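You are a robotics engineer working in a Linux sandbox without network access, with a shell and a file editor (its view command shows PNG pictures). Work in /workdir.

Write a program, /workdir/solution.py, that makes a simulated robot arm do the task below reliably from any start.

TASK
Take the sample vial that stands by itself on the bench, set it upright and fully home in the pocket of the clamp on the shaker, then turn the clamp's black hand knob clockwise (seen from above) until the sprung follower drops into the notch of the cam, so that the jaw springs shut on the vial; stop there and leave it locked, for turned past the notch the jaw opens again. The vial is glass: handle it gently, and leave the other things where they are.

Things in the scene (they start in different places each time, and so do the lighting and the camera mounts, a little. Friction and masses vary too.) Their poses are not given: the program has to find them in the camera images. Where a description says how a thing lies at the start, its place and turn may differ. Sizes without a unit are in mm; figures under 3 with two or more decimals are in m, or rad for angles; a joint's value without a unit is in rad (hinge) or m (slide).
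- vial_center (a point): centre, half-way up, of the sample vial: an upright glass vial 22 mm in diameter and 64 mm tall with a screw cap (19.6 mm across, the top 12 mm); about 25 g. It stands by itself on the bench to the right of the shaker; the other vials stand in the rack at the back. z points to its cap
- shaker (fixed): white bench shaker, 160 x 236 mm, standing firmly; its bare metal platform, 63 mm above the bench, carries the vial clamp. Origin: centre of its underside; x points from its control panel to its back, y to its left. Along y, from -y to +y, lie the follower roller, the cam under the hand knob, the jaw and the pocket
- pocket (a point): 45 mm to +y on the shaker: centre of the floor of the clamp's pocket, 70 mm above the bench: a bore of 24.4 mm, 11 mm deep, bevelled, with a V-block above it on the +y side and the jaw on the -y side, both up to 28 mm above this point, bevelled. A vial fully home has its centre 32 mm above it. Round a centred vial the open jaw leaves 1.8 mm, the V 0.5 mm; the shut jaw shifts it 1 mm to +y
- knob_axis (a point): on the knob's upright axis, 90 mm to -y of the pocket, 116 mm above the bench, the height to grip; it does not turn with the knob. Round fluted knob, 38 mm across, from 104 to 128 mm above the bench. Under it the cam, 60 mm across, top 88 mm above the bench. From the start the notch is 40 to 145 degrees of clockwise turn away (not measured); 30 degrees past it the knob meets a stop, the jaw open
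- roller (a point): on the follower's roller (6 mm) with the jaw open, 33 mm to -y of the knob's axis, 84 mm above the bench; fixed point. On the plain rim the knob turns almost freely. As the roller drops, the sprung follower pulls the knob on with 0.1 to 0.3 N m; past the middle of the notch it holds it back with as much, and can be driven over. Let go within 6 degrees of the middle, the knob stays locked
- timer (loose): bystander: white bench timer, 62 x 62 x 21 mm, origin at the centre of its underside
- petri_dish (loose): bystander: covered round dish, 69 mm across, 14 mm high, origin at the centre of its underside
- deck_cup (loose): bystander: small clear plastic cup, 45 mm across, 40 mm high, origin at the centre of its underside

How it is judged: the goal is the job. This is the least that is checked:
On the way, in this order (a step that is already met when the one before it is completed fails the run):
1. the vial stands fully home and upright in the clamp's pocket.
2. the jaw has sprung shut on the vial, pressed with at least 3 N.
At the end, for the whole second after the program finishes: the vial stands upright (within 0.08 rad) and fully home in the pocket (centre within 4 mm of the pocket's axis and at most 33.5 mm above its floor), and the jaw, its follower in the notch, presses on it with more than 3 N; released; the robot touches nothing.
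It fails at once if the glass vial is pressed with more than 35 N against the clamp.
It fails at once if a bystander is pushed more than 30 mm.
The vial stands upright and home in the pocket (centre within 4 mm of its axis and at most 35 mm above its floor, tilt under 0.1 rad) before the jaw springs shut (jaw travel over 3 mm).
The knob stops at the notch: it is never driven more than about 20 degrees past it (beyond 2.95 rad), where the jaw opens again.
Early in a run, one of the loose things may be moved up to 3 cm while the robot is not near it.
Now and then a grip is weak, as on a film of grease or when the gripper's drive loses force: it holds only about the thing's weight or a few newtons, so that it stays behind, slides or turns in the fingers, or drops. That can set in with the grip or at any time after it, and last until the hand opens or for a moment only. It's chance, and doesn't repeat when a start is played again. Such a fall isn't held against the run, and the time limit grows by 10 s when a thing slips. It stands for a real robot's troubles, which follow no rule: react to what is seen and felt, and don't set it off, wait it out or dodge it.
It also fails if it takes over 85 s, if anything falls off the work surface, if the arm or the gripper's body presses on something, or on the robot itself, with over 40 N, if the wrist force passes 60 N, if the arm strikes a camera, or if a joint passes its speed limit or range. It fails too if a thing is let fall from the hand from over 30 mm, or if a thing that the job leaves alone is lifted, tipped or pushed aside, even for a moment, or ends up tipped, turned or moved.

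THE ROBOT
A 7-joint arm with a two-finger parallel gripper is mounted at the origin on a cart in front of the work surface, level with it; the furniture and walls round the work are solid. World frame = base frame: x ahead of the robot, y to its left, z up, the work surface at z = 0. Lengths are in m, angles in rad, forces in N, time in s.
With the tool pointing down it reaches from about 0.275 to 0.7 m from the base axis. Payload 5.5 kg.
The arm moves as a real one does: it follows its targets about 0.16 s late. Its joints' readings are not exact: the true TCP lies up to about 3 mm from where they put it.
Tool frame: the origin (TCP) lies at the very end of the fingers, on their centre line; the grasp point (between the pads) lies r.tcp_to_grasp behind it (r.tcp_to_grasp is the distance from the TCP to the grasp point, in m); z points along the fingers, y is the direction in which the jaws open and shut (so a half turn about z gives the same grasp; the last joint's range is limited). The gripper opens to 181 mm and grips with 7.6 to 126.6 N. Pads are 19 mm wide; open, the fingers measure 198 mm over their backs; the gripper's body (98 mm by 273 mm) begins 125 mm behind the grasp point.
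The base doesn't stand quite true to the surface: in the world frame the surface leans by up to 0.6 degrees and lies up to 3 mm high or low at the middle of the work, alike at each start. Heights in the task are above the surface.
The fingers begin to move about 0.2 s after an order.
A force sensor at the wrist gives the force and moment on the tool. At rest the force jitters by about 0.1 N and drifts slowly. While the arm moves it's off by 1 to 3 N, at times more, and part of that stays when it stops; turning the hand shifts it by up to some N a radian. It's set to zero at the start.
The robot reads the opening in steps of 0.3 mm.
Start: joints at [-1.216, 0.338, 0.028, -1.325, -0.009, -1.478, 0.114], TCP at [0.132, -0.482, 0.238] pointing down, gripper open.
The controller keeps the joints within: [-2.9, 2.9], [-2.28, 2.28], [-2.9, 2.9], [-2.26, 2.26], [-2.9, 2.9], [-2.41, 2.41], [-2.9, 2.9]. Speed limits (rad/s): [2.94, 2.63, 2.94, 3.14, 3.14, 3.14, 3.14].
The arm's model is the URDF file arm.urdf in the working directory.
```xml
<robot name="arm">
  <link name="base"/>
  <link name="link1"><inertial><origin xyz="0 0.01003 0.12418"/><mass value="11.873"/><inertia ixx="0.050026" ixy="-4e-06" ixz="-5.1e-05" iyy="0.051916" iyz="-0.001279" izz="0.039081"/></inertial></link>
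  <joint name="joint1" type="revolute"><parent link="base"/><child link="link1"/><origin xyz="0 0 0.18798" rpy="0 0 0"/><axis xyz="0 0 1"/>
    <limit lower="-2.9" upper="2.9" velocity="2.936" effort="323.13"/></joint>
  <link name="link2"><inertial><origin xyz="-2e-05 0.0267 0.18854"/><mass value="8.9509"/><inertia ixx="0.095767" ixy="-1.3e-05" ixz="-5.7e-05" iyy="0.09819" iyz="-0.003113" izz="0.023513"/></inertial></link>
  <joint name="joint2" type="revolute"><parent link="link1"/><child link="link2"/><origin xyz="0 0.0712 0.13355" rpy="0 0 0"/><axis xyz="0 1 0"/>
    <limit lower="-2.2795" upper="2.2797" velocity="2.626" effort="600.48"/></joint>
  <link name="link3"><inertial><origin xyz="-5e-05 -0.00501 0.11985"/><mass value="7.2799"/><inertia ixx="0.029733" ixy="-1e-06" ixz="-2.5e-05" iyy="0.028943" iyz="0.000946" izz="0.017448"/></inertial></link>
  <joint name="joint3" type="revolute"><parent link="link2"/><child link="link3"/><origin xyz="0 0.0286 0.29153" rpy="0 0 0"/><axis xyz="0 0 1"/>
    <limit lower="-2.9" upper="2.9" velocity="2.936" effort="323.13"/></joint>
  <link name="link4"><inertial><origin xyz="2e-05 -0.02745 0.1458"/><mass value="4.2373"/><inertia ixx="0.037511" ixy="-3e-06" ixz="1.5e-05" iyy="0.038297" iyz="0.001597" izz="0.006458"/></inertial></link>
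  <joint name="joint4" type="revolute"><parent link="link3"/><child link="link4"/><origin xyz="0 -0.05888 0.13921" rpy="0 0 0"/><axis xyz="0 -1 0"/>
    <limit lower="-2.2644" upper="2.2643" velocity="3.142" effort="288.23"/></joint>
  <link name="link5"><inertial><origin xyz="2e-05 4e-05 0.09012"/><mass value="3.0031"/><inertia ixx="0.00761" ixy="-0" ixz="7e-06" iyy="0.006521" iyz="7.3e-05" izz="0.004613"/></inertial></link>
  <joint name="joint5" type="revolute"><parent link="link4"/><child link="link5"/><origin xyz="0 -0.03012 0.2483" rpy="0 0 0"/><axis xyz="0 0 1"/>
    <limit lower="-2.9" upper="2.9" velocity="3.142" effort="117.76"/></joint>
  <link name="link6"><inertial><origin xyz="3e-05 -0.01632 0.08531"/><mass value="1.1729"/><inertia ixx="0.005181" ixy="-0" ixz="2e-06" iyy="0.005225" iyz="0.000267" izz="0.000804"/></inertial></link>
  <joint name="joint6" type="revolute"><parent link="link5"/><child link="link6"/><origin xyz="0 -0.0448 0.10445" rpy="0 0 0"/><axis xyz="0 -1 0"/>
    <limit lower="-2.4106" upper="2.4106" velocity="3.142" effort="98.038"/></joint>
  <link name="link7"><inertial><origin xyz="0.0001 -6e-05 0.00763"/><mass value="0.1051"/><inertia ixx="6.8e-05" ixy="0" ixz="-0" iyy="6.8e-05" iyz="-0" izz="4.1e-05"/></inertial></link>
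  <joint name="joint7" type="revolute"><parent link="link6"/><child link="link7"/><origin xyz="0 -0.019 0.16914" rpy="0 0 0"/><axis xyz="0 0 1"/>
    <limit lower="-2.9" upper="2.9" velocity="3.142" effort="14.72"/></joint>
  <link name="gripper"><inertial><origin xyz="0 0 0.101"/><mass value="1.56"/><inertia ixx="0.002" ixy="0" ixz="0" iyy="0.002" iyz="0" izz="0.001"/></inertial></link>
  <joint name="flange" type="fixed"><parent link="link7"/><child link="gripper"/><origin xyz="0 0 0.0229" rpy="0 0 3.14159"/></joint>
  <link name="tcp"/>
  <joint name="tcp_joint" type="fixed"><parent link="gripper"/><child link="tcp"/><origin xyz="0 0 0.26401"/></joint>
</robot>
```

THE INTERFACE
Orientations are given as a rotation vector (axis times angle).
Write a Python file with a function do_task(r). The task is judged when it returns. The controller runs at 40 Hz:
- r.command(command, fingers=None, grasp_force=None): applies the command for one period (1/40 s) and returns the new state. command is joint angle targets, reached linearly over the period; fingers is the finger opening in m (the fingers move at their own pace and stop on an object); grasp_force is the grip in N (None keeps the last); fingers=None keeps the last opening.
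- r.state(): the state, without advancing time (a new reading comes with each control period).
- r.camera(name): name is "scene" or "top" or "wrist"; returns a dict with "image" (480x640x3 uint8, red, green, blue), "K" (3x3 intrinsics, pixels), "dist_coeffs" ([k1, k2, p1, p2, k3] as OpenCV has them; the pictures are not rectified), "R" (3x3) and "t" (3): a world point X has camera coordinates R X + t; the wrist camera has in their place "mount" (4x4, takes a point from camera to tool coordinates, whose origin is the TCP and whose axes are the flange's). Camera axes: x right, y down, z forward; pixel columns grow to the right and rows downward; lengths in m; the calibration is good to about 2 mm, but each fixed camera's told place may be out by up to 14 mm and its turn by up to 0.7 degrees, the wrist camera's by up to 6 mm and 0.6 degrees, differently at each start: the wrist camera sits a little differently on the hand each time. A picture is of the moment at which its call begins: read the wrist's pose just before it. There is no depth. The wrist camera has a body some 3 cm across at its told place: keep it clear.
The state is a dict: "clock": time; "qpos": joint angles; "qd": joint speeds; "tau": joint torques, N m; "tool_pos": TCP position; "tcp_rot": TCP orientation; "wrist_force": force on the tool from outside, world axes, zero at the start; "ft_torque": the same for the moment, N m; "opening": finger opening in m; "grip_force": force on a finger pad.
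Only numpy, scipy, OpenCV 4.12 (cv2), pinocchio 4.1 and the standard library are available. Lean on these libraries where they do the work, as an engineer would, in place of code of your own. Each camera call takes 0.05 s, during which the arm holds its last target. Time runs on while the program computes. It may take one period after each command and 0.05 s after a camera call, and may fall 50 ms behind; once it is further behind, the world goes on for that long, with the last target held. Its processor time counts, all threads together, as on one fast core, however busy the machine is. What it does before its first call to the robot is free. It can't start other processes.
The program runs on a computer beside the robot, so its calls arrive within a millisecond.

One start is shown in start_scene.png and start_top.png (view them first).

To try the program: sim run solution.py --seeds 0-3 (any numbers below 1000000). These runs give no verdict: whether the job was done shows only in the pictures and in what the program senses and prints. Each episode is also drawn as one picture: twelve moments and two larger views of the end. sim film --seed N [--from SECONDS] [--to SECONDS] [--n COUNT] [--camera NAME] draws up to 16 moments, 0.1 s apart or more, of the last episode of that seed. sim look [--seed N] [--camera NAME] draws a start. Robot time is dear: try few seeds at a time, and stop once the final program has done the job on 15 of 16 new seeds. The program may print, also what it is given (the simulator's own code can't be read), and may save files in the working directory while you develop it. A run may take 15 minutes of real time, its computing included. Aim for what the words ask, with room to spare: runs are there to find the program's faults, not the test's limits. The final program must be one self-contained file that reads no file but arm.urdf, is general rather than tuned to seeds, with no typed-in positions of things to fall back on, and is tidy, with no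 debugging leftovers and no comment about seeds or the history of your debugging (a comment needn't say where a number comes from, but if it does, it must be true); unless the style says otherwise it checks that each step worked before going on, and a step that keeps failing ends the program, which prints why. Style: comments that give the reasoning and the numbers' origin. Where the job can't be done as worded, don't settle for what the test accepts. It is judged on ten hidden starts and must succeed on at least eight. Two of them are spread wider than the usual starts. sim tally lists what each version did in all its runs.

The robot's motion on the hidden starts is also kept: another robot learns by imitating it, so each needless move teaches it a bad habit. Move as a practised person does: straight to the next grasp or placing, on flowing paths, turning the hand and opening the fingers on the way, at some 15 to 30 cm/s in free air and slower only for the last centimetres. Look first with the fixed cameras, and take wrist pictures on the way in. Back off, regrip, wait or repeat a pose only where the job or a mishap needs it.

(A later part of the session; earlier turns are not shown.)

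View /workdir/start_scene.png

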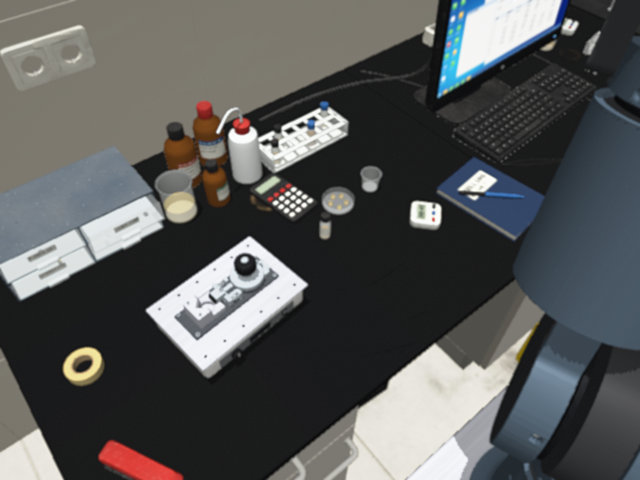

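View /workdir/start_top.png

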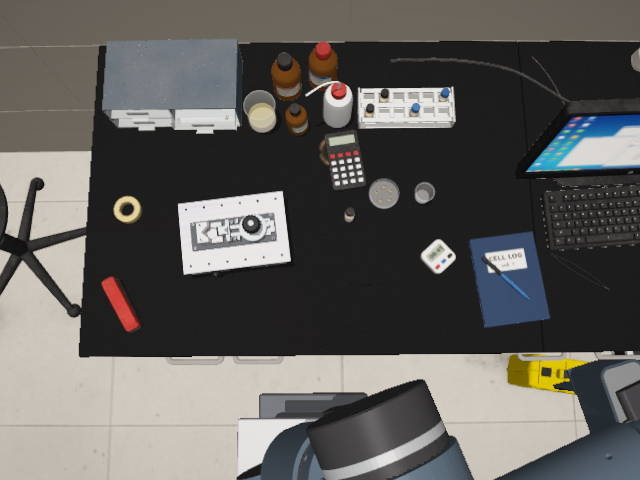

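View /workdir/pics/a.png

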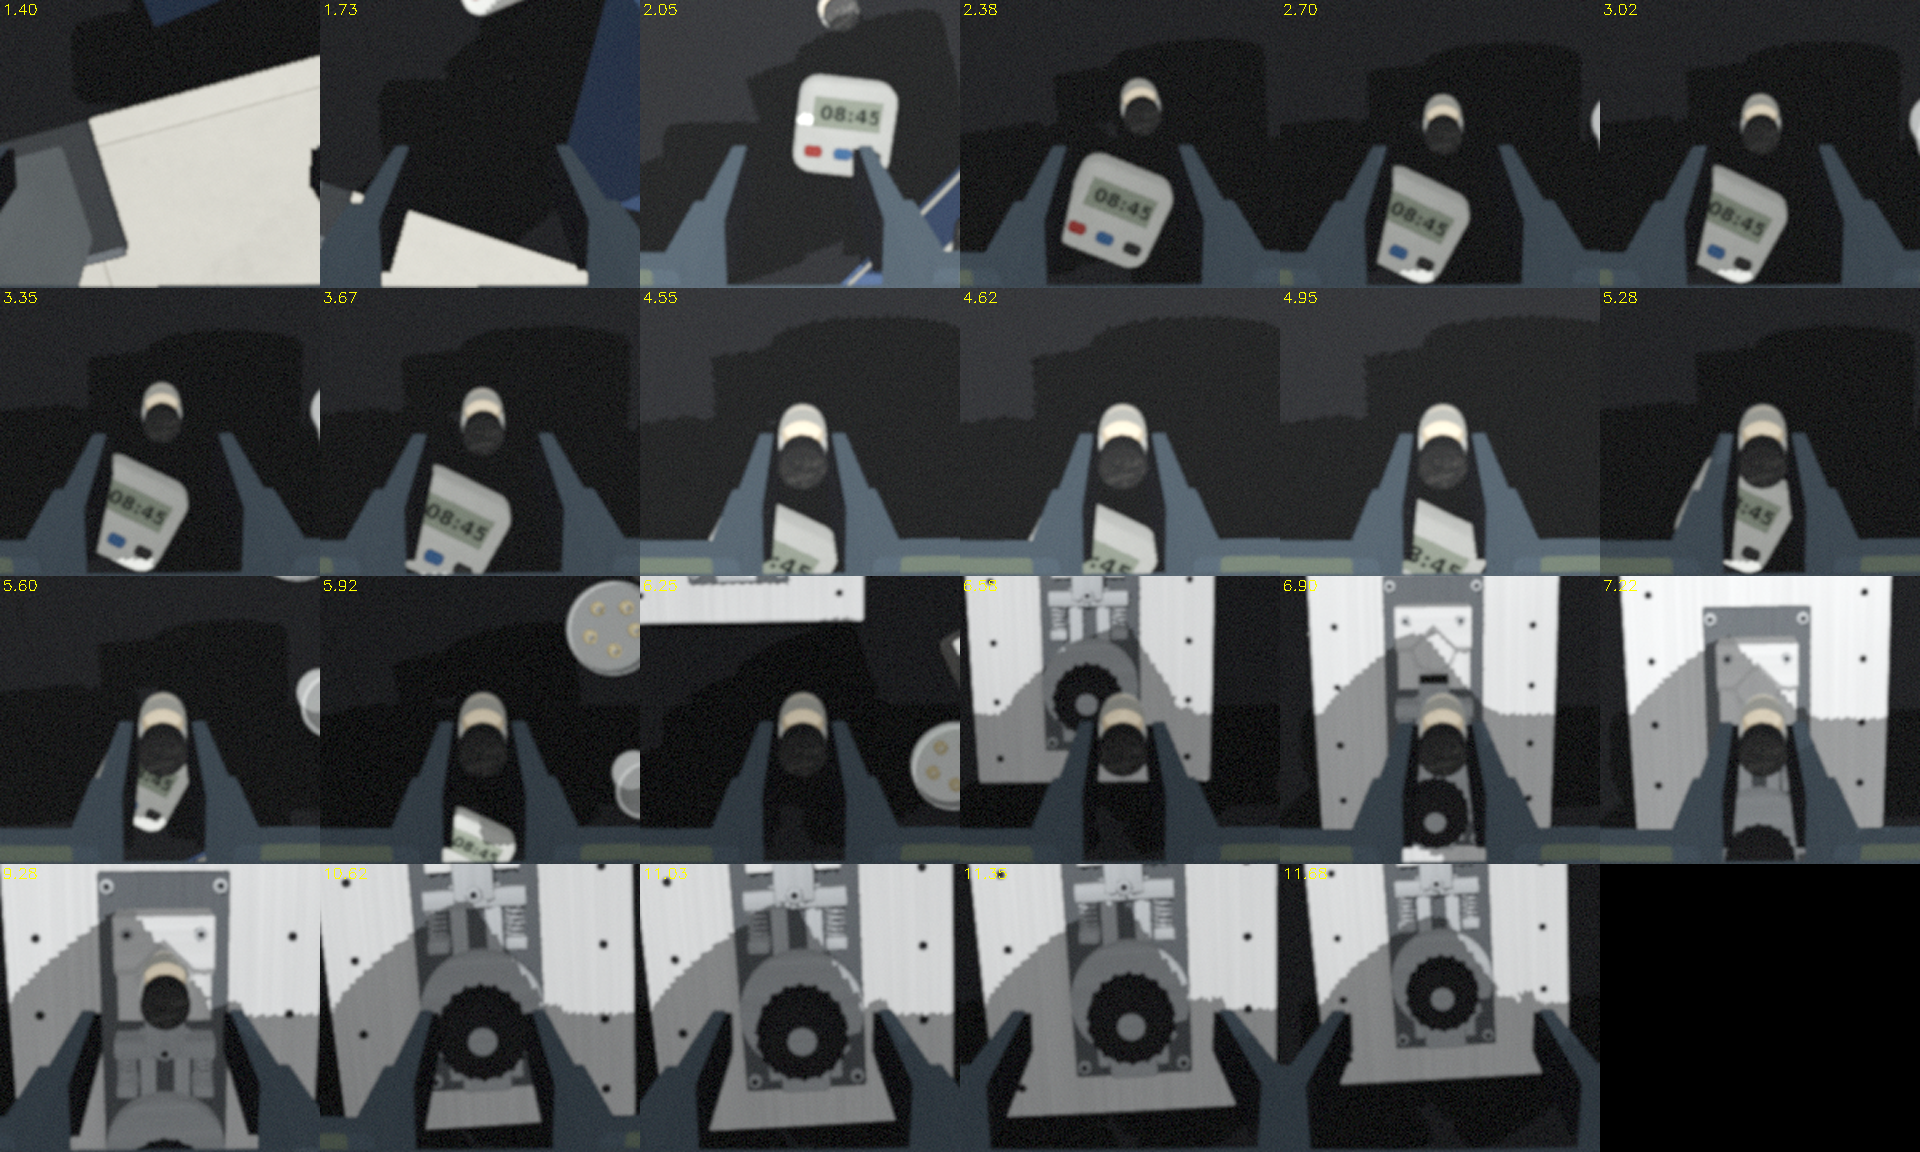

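```bash
cd /workdir; cat > dev/lag.py <<'E'
import pickle,numpy as np
from scipy.optimize import least_squares
from scipy.signal import lfilter
np.set_printoptions(precision=4,suppress=True,linewidth=200)
for k in('91828','88e02'):
    shots,log=pickle.load(open(f'/workdir/data/run_{k}.pkl','rb'))
    n=np.array([round(s['clock']*40) for q,f,s in log]); Q=np.array([q for q,f,s in log]); A=np.array([s['qpos'] for q,f,s in log]); V=np.array([s['qd'] for q,f,s in log])
    N=np.arange(n[0],n[-1]+1); Qf=Q[np.searchsorted(n,N,'right')-1]
    for j in (0,1,3,5,6):
        m=(n<8*40)
        def f(p):
            x=np.interp(N-p[0]*40,N,Qf[:,j])-Qf[0,j]; a=np.exp(-.025/abs(p[1])); y=lfilter([1-a],[1,-a],x)+Qf[0,j]
            return (y[n-n[0]]-A[:,j]-p[2]*np.tanh(V[:,j]/.005)-p[3])[m]
        o=least_squares(f,[.06,.1,0,0]); print(k,j+1,o.x,o.fun.std())
for q,f,s in log:
    if 8.95<s['clock']<9.9: print('%.3f'%s['clock'],((q-s['qpos'])*1000)[[0,1,3,5]].round(1),s['qd'][[0,1,3,5]].round(3))
E
python dev/lag.py; cat > dev/t2.py <<'E'
from vision import *
import pickle,sys
np.set_printoptions(precision=2,suppress=True,linewidth=200)
shots,log=pickle.load(open(f'/workdir/data/run_91828.pkl','rb'))
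import vision
eo=vision.edge_offsets
def eo2(*a,**k):
    o=eo(*a,**k)
    if k: print('    ',np.where(o[1],o[0],9))
    return o
vision.edge_offsets=eo2
top,scene=View(shots[0][2]),View(shots[1][2]); S=find_shaker(top); v=find_vial(top,scene,S); sv=Survey(shots[2][2],S,v)
for i,(n,s,c) in enumerate(shots[2:14]):
    T=pose(s['tool_pos'],s['tcp_rot']); w=View(c,T@sv.mount,T,s['opening'])
    if i<3: sv.lock_on_fingers(w,i==2); continue
    b,sc=best_vial_near(w,sv.vial,.05); print(s['clock'],b*1e3,sc,sv.add_vial(w)); sv.solve(w)
E
python dev/t2.py
```

```text
91828 1 [ 0.0914  0.0695  0.0013 -0.0002] 0.0011411223873335613
91828 2 [ 0.1199  0.0699  0.0005 -0.0004] 0.0017148312055604601
91828 4 [0.0916 0.0783 0.0031 0.0015] 0.0023126197538519706
91828 6 [ 0.0779  0.0878  0.0015 -0.0011] 0.0010635939924002872
91828 7 [0.064  0.0985 0.0001 0.    ] 0.0006983060924002812
88e02 1 [ 0.091   0.0721  0.0003 -0.0001] 0.0008322299478926343
88e02 2 [ 0.1222  0.0677 -0.     -0.0001] 0.0021221964567599734
88e02 4 [0.0887 0.0801 0.0035 0.0024] 0.002091490426671709
88e02 6 [ 0.072   0.0918  0.0024 -0.0018] 0.001204374344077774
88e02 7 [ 0.0637  0.0987  0.0001 -0.    ] 0.0007167009282814531
8.975 [-8.8 -1.5 -1.9 -0.1] [-0.007  0.001 -0.     0.   ]
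9.000 [-13.1  -2.2  -2.9   0.2] [-0.023 -0.001 -0.     0.001]
9.025 [-18.   -3.   -3.9   0.4] [-0.044  0.    -0.004  0.001]
9.050 [-23.3  -3.8  -4.7   0.7] [-0.07  -0.    -0.018  0.001]
9.075 [-28.7  -4.6  -5.3   1. ] [-0.101  0.    -0.027  0.   ]
9.100 [-34.   -5.5  -5.5   1.2] [-0.135  0.    -0.034 -0.001]
9.125 [-39.   -6.3  -5.6   1.4] [-0.173  0.    -0.037 -0.002]
9.150 [-43.5  -7.   -5.3   1.4] [-0.21   0.001 -0.039 -0.   ]
9.175 [-57.   -8.   -5.2   1.2] [-0.247  0.    -0.041  0.   ]
9.250 [-52.7  -8.4  -2.3   0.6] [-0.339 -0.008 -0.033  0.   ]
9.275 [-52.9  -8.2  -1.2   0.2] [-0.339 -0.014 -0.026  0.   ]
9.300 [-52.4  -7.8  -0.2  -0.2] [-0.348 -0.018 -0.018 -0.   ]
9.325 [-50.8  -7.2   0.7  -0.6] [-0.354 -0.02  -0.012  0.   ]
9.350 [-48.2  -6.5   1.5  -1.1] [-0.357 -0.019 -0.004 -0.   ]
9.375 [-44.7  -5.9   2.1  -1.5] [-0.353 -0.018  0.001  0.001]
9.400 [-40.3  -5.4   2.6  -1.8] [-0.341 -0.014  0.    -0.001]
9.425 [-35.3  -4.9   3.   -2.1] [-0.321 -0.01   0.     0.   ]
9.450 [-29.8  -4.6   3.3  -2.3] [-0.295 -0.008  0.    -0.001]
9.475 [-24.3  -4.4   3.5  -2.4] [-0.264 -0.007  0.    -0.001]
9.500 [-18.8  -4.1   3.6  -2.4] [-0.228 -0.008  0.    -0.   ]
9.525 [-13.8  -3.9   3.6  -2.5] [-0.191 -0.009  0.    -0.   ]
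9.550 [-9.5 -3.7  3.6 -2.5] [-0.151 -0.01  -0.    -0.   ]
9.575 [-6.1 -3.2  4.  -2.6] [-0.115 -0.012  0.001  0.001]
9.600 [-3.6 -2.7  4.4 -2.8] [-0.081 -0.014  0.001  0.   ]
9.625 [-1.8 -2.2  4.7 -3. ] [-0.052 -0.013  0.     0.   ]
9.650 [-0.8 -1.6  5.1 -3.1] [-0.03  -0.012 -0.    -0.001]
9.675 [-0.2 -1.2  5.5 -3.3] [-0.013 -0.01   0.001 -0.   ]
9.700 [-0.  -0.7  5.8 -3.4] [ 0.    -0.008 -0.001 -0.   ]
9.725 [-0.  -0.5  5.8 -3.4] [ 0.    -0.007  0.001 -0.001]
9.750 [-0.  -0.4  5.8 -3.4] [ 0.    -0.005 -0.    -0.001]
9.775 [-0.  -0.3  5.8 -3.4] [ 0.001 -0.003 -0.001  0.001]
9.800 [-0.  -0.3  5.8 -3.4] [-0.001 -0.001  0.     0.   ]
9.825 [-0.  -0.3  5.8 -3.4] [ 0.001 -0.001  0.    -0.   ]
9.850 [-0.  -0.3  5.8 -3.4] [-0.001  0.001  0.002 -0.003]
9.875 [-0.  -0.3  5.7 -3. ] [-0.     0.     0.012 -0.021]
     [-1.02 -1.39 -1.71 -1.95 -2.16 -2.15 -2.07 -1.92 -1.76 -1.66 -1.45 -1.08 -0.83 -0.33 -0.2  -0.13 -0.18 -0.25 -0.11 -0.06 -0.09]
     [-0.66 -0.52 -0.36 -0.18 -0.05  0.08  0.26  0.32  0.24  0.08  0.01 -0.16 -0.38 -0.07 -0.18  0.05 -0.33  0.14  0.08  0.15  0.06]
1.4 [ 525.03 -231.61    0.  ] 109.58276 True
     [-0.58 -0.68 -0.54  9.    9.    1.5   1.56  1.61  9.    9.   -1.68 -0.67 -0.52  0.35  0.79  0.72  0.76  0.38  0.95  1.15  0.97]
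     [-0.69 -0.92 -0.59 -0.07  0.19  0.26  0.22  0.33  0.28 -0.02 -0.67 -1.01 -0.77 -0.46  0.5   0.58  0.61 -0.59  0.4   0.77  0.87]
1.725 [ 527.32 -228.94   -0.  ] 135.35442 False
     [ 1.56  0.52  0.09 -0.27 -0.47 -0.62 -0.65 -0.72 -0.64 -0.53 -0.45 -0.06  0.56  1.77  1.69  1.6   1.41  0.97  0.87  0.69  0.52]
     [ 1.49  0.64  0.25  0.05 -0.04 -0.11 -0.08 -0.12  0.    0.07  0.15  0.47  1.1   1.58  1.52  1.38  1.17  1.36  1.2   1.03  0.83]
2.05 [ 525.35 -230.43   -0.  ] 153.6231 False
     [-0.75 -0.92 -0.68 -0.05  0.55  0.82  1.1   1.1   0.96  0.52 -0.1  -0.37 -0.28  0.06  0.64  0.76  0.75  0.29  0.86  1.06  1.05]
     [-0.61 -0.84 -0.7  -0.3   0.09  0.26  0.4   0.35  0.24 -0.1  -0.47 -0.88 -0.66 -0.13  0.64  0.84  0.86 -0.3   0.4   0.68  0.73]
2.375 [ 525.35 -232.68   -0.  ] 143.99669 False
     [-0.35 -0.35  0.15  0.76  1.17  1.28  1.32  1.19  0.83  0.3  -0.32 -0.93 -1.02  0.55  1.18  1.27  1.21 -0.51  0.24  0.29  0.26]
     [-0.93 -0.94 -0.63 -0.25  0.11  0.17  0.32  0.33  0.24 -0.02 -0.29 -0.58 -0.68 -0.56  0.42  0.67  0.66 -0.56  0.31  0.63  0.59]
2.7 [ 524.6  -232.68   -0.  ] 138.7976 True
     [-0.21 -0.34  0.29  0.75  1.1   1.24  1.25  1.07  0.87  0.26 -0.45 -1.15 -1.12  0.36  1.32  1.38  1.4  -0.73 -0.03  0.28  0.35]
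     [-0.84 -0.89 -0.51 -0.25  0.05  0.18  0.34  0.29  0.29  0.01 -0.34 -0.74 -0.81 -0.62  0.43  0.8   0.83 -0.58 -0.01  0.55  0.68]
3.025 [ 524.54 -232.53    0.01] 138.39009 False
     [-1.17 -1.47 -0.68  0.08  0.87  1.26  1.53  1.59  1.45  1.1   0.6  -0.42 -0.15 -0.59  0.09  0.33  0.35  0.57  1.26  1.38  1.26]
     [-0.76 -0.88 -0.52 -0.07  0.16  0.31  0.34  0.25  0.12 -0.12 -0.4  -0.91 -0.88 -0.61  0.19  0.7   0.83 -0.7   0.26  0.6   0.59]
3.35 [ 525.62 -232.86    1.87] 139.68611 False
     [-1.26 -1.03 -0.35  0.5   1.13  1.6   1.85  1.98  1.85  1.53  0.99  0.2  -0.03 -0.57  0.07  0.2   0.16  0.6   1.17  1.34  1.41]
     [-0.66 -0.53 -0.27  0.04  0.11  0.24  0.25  0.26  0.15 -0.02 -0.35 -0.55 -0.84 -0.86  0.25  0.56  0.65 -0.77  0.05  0.37  0.56]
3.675 [ 525.62 -232.86    1.87] 142.79938 True
     [ 2.45  2.29  2.28  2.29  2.11  1.6   1.    0.3  -0.56 -1.42 -2.11 -2.44 -2.57  2.42  2.38  2.51  2.66 -2.42 -2.36 -2.65 -2.78]
     [-0.18 -0.37 -0.32  0.    0.23  0.3   0.43  0.43  0.34  0.1  -0.23 -0.25 -0.13 -0.35 -0.18 -0.19  0.01 -0.04  0.08 -0.18 -0.28]
4.55 [ 522.61 -230.5     1.75] 118.84958 True
```

```bash
cd /workdir; cat > dev/t3.py <<'E'
from vision import *
import pickle,sys
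np.set_printoptions(precision=2,suppress=True,linewidth=200)
ims=[]
for key in ('91828','88e02'):
  shots,log=pickle.load(open(f'/workdir/data/run_{key}.pkl','rb'))
  top,scene=View(shots[0][2]),View(shots[1][2]); S=find_shaker(top); v=find_vial(top,scene,S); sv=Survey(shots[2][2],S,v); W=[]
  for i,(n,s,c) in enumerate(shots[2:]):
    T=pose(s['tool_pos'],s['tcp_rot']); w=View(c,T@sv.mount,T,s['opening']); w.raw=c['image']; w.t=s['clock']; W.append(w)
    if i<3: sv.lock_on_fingers(w,i==2); continue
    if s['opening']>.03 and i>5: sv.add_fingers(w)
    if s['clock']<4.6: sv.add_vial(w)
    sv.add_shaker(w); sv.solve(w)
  print(sv.vial)
  for w in [w for w in W if 1.7<w.t<2.2][-1:]+[w for w in W if 3<w.t<3.5][:1]+[w for w in W if 4.3<w.t][:1]:
    w.camera=w.tool@sv.mount; b=sv.vial; c=w.project(b+.03*UP).round().astype(int)-35
    im=cv2.resize(w.raw[c[1]:c[1]+70,c[0]:c[0]+70,::-1],None,fx=9,fy=9,interpolation=cv2.INTER_CUBIC); im=(255*(im/255.)**.7).astype(np.uint8)
    a=np.linspace(0,6.28,40)
    for r,z,col in((.011,0,(0,0,255)),(.011,.052,(0,255,0)),(.0098,.064,(255,0,0))):
        for u in w.project(b+np.c_[r*np.cos(a),r*np.sin(a),0*a+z]): cv2.circle(im,tuple(((u-c+.5)*9-.5).round().astype(int)),2,col,-1)
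    ims.append(im)
cv2.imwrite('pics/a.png',np.vstack([np.hstack(ims[:3]),np.hstack(ims[3:])]))
E
python dev/t3.py
```

View /workdir/pics/a.png

```text
[ 0.53 -0.23 -0.  ]
[ 0.56 -0.11 -0.  ]
Traceback (most recent call last):
  File "/workdir/dev/t3.py", line 17, in <module>
    im=cv2.resize(w.raw[c[1]:c[1]+70,c[0]:c[0]+70,::-1],None,fx=9,fy=9,interpolation=cv2.INTER_CUBIC); im=(255*(im/255.)**.7).astype(np.uint8)
cv2.error: OpenCV(4.12.0) /io/opencv/modules/imgproc/src/resize.cpp:4208: error: (-215:Assertion failed) !ssize.empty() in function 'resize'
```

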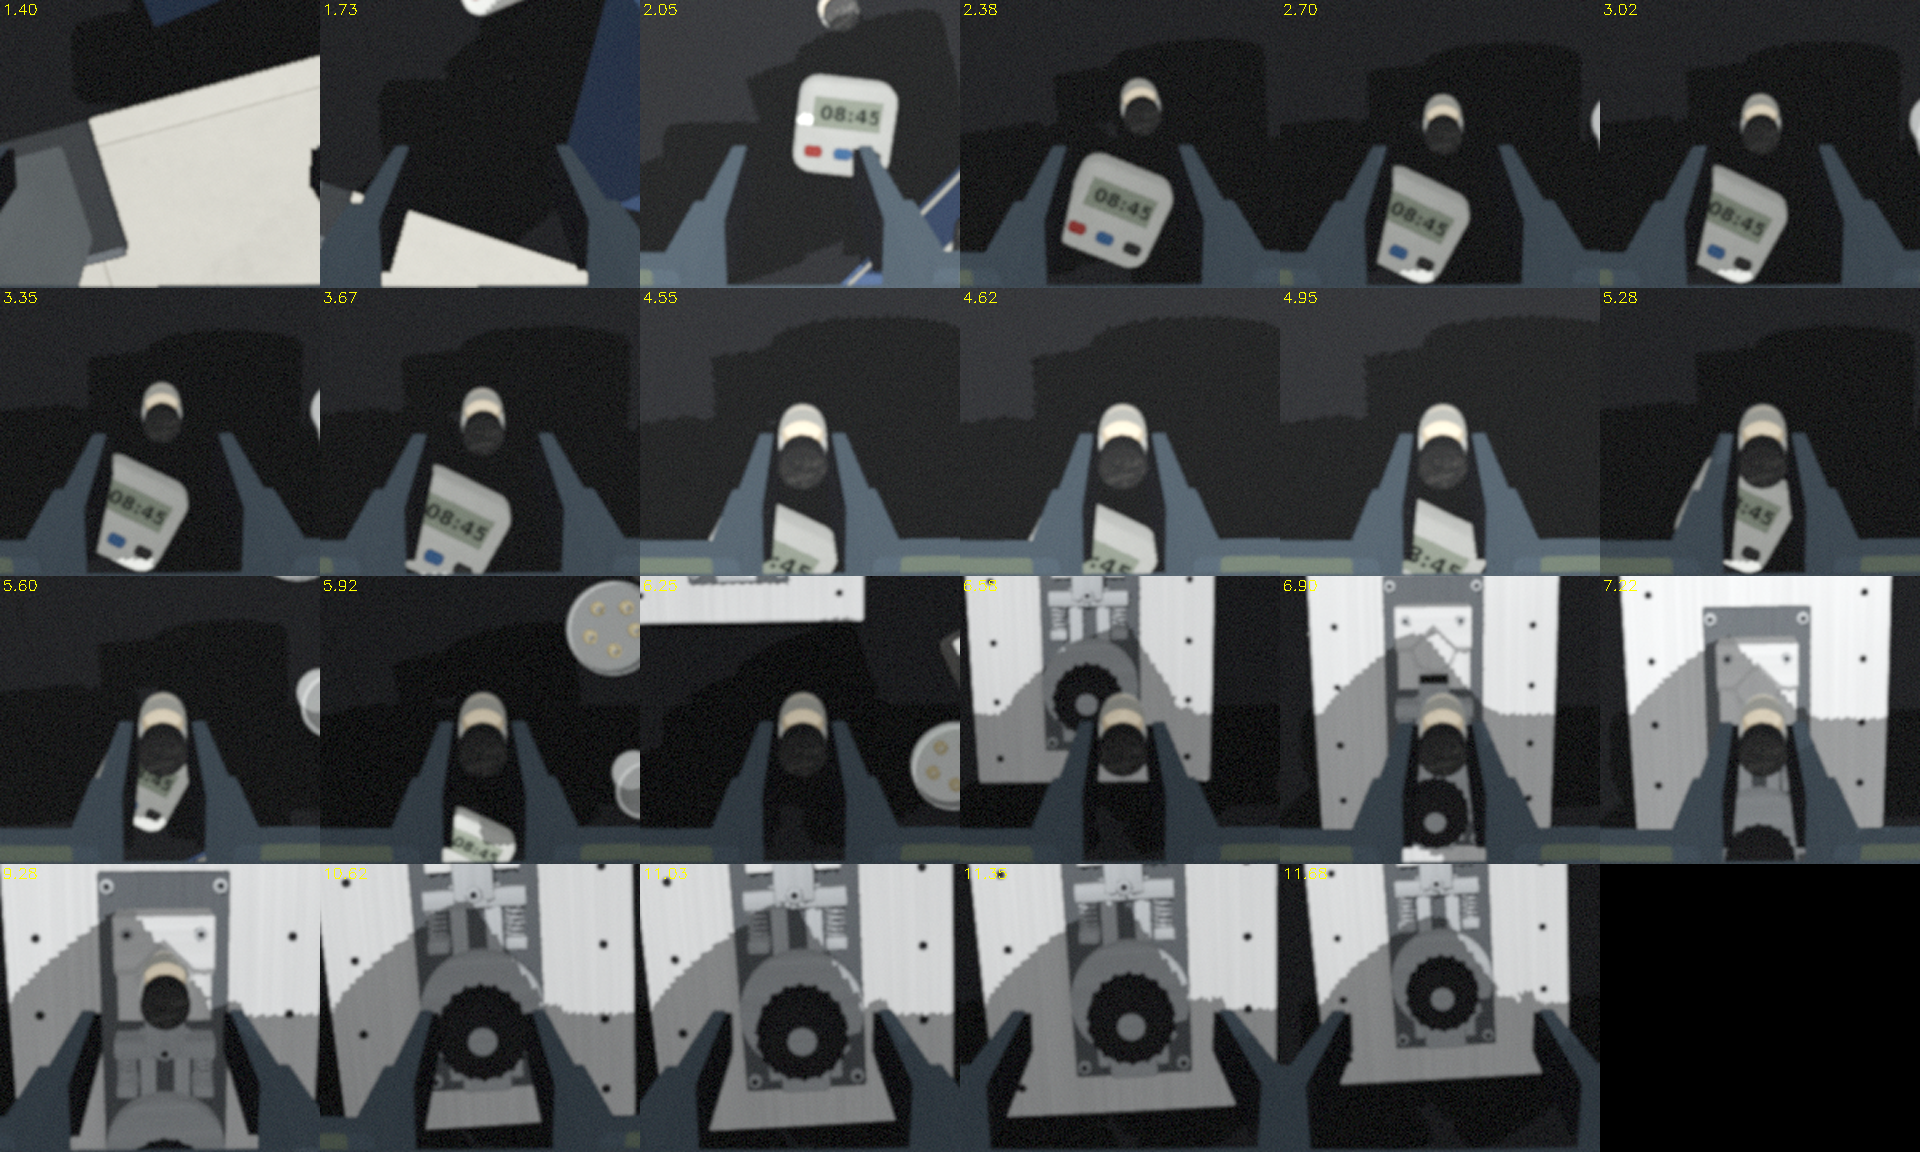

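```bash
cd /workdir; sed -i 's/astype(int)-35/astype(int)-35; c=np.clip(c,0,400)/; s/print(sv.vial)/print(sv.vial*1e3)/' dev/t3.py; python dev/t3.py
```

View /workdir/pics/a.png

```text
[ 525.28 -231.09   -0.6 ]
[ 558.23 -109.21   -1.37]
```

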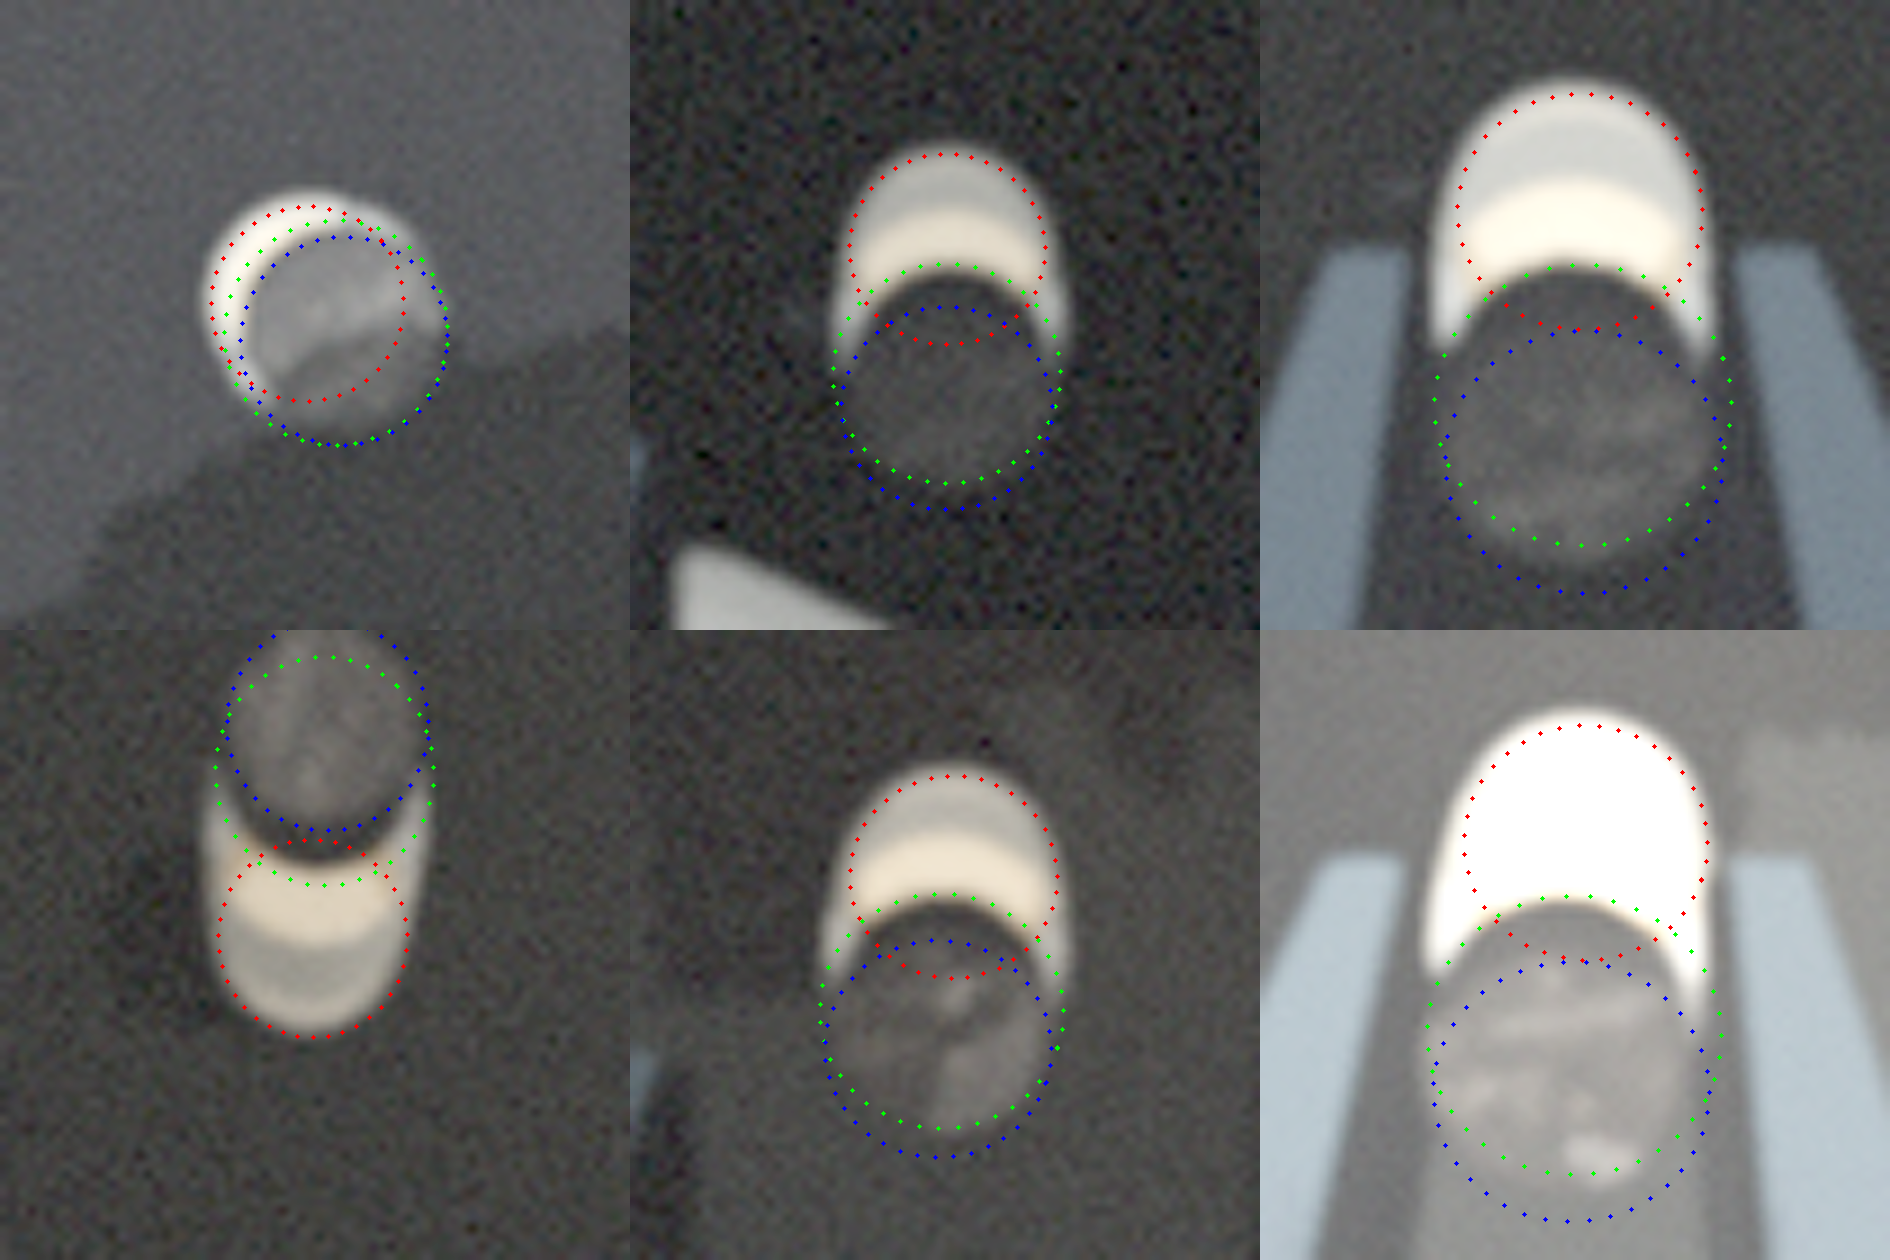

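```bash
cd /workdir; cat > dev/t4.py <<'E'
from vision import *
import pickle,sys
np.set_printoptions(precision=2,suppress=True,linewidth=200)
V=[]
for key in ('91828','88e02'):
  shots,log=pickle.load(open(f'/workdir/data/run_{key}.pkl','rb'))
  top,scene=View(shots[0][2]),View(shots[1][2]); S=find_shaker(top); v=find_vial(top,scene,S); sv=Survey(shots[2][2],S,v); W=[]
  for i,(n,s,c) in enumerate(shots[2:]):
    T=pose(s['tool_pos'],s['tcp_rot']); w=View(c,T@sv.mount,T,s['opening']); w.t=s['clock']; W.append(w)
    if i<3: sv.lock_on_fingers(w,i==2); continue
    if s['opening']>.03 and i>5: sv.add_fingers(w)
    if s['clock']<4.6: sv.add_vial(w)
    sv.add_shaker(w); sv.solve(w)
  for w in W:
    w.camera=w.tool@sv.mount
    if 1.3<w.t<4.56 and w.sees(sv.vial) and w.sees(sv.vial+.064*UP): V.append((w,sv.vial*(1,1,0)+(0,0,-.0015)))
def model(w,b,g):
    t,a=facing(w,b); A=np.r_[np.linspace(-65,65,9),np.linspace(-55,55,7),[-90]*3,[90]*3]*DEG
    r=np.r_[[g[0]]*9,[9.8]*7,[g[2]]*6]*MM; z=np.r_[[g[1]]*9,[52]*7,[18,25,32]*2]*MM; sg=np.r_[[1]*9,[-1]*7,[1]*6][:,None]
    rim=np.cos(A)[:,None]*t+np.sin(A)[:,None]*a; P=b+r[:,None]*rim+z[:,None]*UP; u=w.project(P)
    return u,unit(w.project(P+MM*rim)-u)*sg
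x=np.r_[10.1,2,11.2,np.zeros(3*len(V))]; x0=x.copy()
B=lambda x,i:V[i][1]+np.r_[x[3+3*i:5+3*i],0]*MM
for R in(3.5,2,2):
    O=[]
    for i,(w,b) in enumerate(V):
        u,n=model(w,B(x,i),x); o,f=edge_offsets(w,u[:,None],n,R,True); O.append((n,(u*n).sum(1)+o,f))
    F=lambda x:np.r_[np.concatenate([((model(V[i][0],B(x,i),x)[0]*n).sum(1)+x[5+3*i]-d)*f for i,(n,d,f) in enumerate(O)]),x[5::3]*2,(x-x0)[:3]*.1]
    x=least_squares(F,x,loss='soft_l1',f_scale=.3).x; print(x[:3])
r=F(x)
for i,(w,b) in enumerate(V): print('%.2f'%w.t,x[3+3*i:6+3*i],r[22*i:22*i+22].round(1))
E
python dev/t4.py
```

```text
[ 9.8   0.52 11.28]
[ 9.93  1.05 11.06]
[ 9.93  1.08 11.02]
1.40 [ 1.17  0.2  -0.2 ] [-0.1  0.1  0.3  0.3  0.2  0.1  0.1 -0.  -0.3 -0.3  0.3  0.2  0.2  0.3  0.2 -0.3 -0.1 -0.2 -0.1 -0.  -0.1 -0. ]
1.73 [0.71 0.49 0.12] [ 0.2  0.  -0.1 -0.   0.1 -0.1 -0.1 -0.   0.3 -0.2 -0.   0.1  0.1  0.1 -0.  -0.2  0.5 -0.3 -0.3  0.6 -0.2 -0.5]
2.05 [0.64 0.87 0.76] [-0.3  0.   0.2  0.3  0.3  0.2  0.1 -0.1 -0.4 -0.1  0.1  0.2  0.2  0.3  0.  -0.1 -0.5 -0.4 -0.2 -0.5 -0.3 -0.2]
2.38 [0.6 0.8 0. ] [ 0.3  0.3  0.1  0.1 -0.  -0.1 -0.1  0.   0.1 -0.2  0.1  0.3  0.2  0.  -0.  -0.4  0.2 -0.4 -0.6  0.4 -0.2 -0.4]
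2.70 [ 0.63  0.93 -0.04] [ 0.2  0.2  0.1  0.1  0.1  0.  -0.  -0.  -0.1 -0.1  0.1  0.2  0.3  0.2 -0.1 -0.4  0.4 -0.4 -0.5  0.6 -0.2 -0.4]
3.02 [ 0.65  0.97 -0.03] [ 0.1  0.2  0.1  0.1  0.   0.  -0.1 -0.1 -0.1 -0.2  0.1  0.2  0.2  0.1 -0.1 -0.5  0.6 -0.3 -0.5  0.6 -0.  -0.4]
3.35 [ 0.6   0.92 -0.05] [ 0.2  0.1  0.   0.1  0.   0.   0.  -0.  -0.1 -0.1  0.2  0.2  0.3  0.1 -0.1 -0.4  0.6 -0.2 -0.6  0.7 -0.2 -0.4]
3.67 [ 0.76  1.1  -0.05] [ 0.   0.   0.1  0.2  0.2  0.1 -0.  -0.2 -0.2 -0.1  0.1  0.2  0.2  0.1 -0.1 -0.4  0.9 -0.2 -0.3  0.6 -0.  -0.3]
4.55 [-0.26  1.64 -0.06] [-0.3 -0.2 -0.1  0.1  0.   0.  -0.  -0.1 -0.1 -0.4 -0.1  0.   0.   0.   0.  -0.3  0.3  0.4  0.4  0.2  0.2  0.4]
1.98 [-0.41  0.26 -0.08] [-0.3 -0.1 -0.   0.1  0.1  0.   0.1 -0.   0.  -0.1  0.1  0.1  0.   0.   0.1 -0.2  1.1  0.4 -0.3  0.3 -0.1 -0.2]
2.30 [-0.47  0.88  0.08] [ 1.   0.   0.2 -0.1 -0.1 -0.1  0.1  0.   1.3 -0.3  0.1  0.2  0.1  0.1 -0.  -0.4  0.2 -0.5 -0.6  0.1 -0.5 -0.5]
2.62 [-0.57  1.13  0.03] [ 0.7  0.2 -0.  -0.   0.  -0.  -0.1  0.   0.  -0.2  0.2  0.2  0.2  0.  -0.1 -0.4  0.5 -0.5 -0.8  0.6 -0.2 -0.4]
2.95 [-0.46  1.29 -0.04] [ 0.3  0.2  0.2  0.1  0.  -0.1 -0.1 -0.1 -0.  -0.1  0.1  0.2  0.1  0.  -0.  -0.4  0.4 -0.3 -0.6  0.9  0.  -0.5]
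3.27 [-0.49  1.4   0.03] [ 0.3  0.1  0.1  0.   0.  -0.1 -0.1 -0.1  0.  -0.2  0.   0.1  0.1  0.  -0.1 -0.3  0.4 -0.2 -0.5  1.  -0.  -0.4]
3.60 [-0.44  1.55  0.68] [-0.   0.2  0.1  0.  -0.  -0.1 -0.2 -0.3 -0.4  0.2  0.1 -0.  -0.1 -0.2 -0.2  0.   0.2 -0.2 -0.1  0.1  0.   0. ]
4.40 [-1.26  1.27  0.61] [-0.7 -0.6 -0.5 -0.3 -0.2 -0.1 -0.   0.1  0.2 -0.2 -0.3 -0.3 -0.3 -0.2  0.   0.1  0.6  0.8  0.8  0.2  0.1  0.4]
4.47 [-1.27  1.27  0.61] [-0.7 -0.6 -0.5 -0.3 -0.2 -0.1 -0.1  0.1  0.2 -0.3 -0.3 -0.3 -0.2 -0.2  0.   0.1  0.6  0.8  0.8  0.2  0.1  0.4]
```

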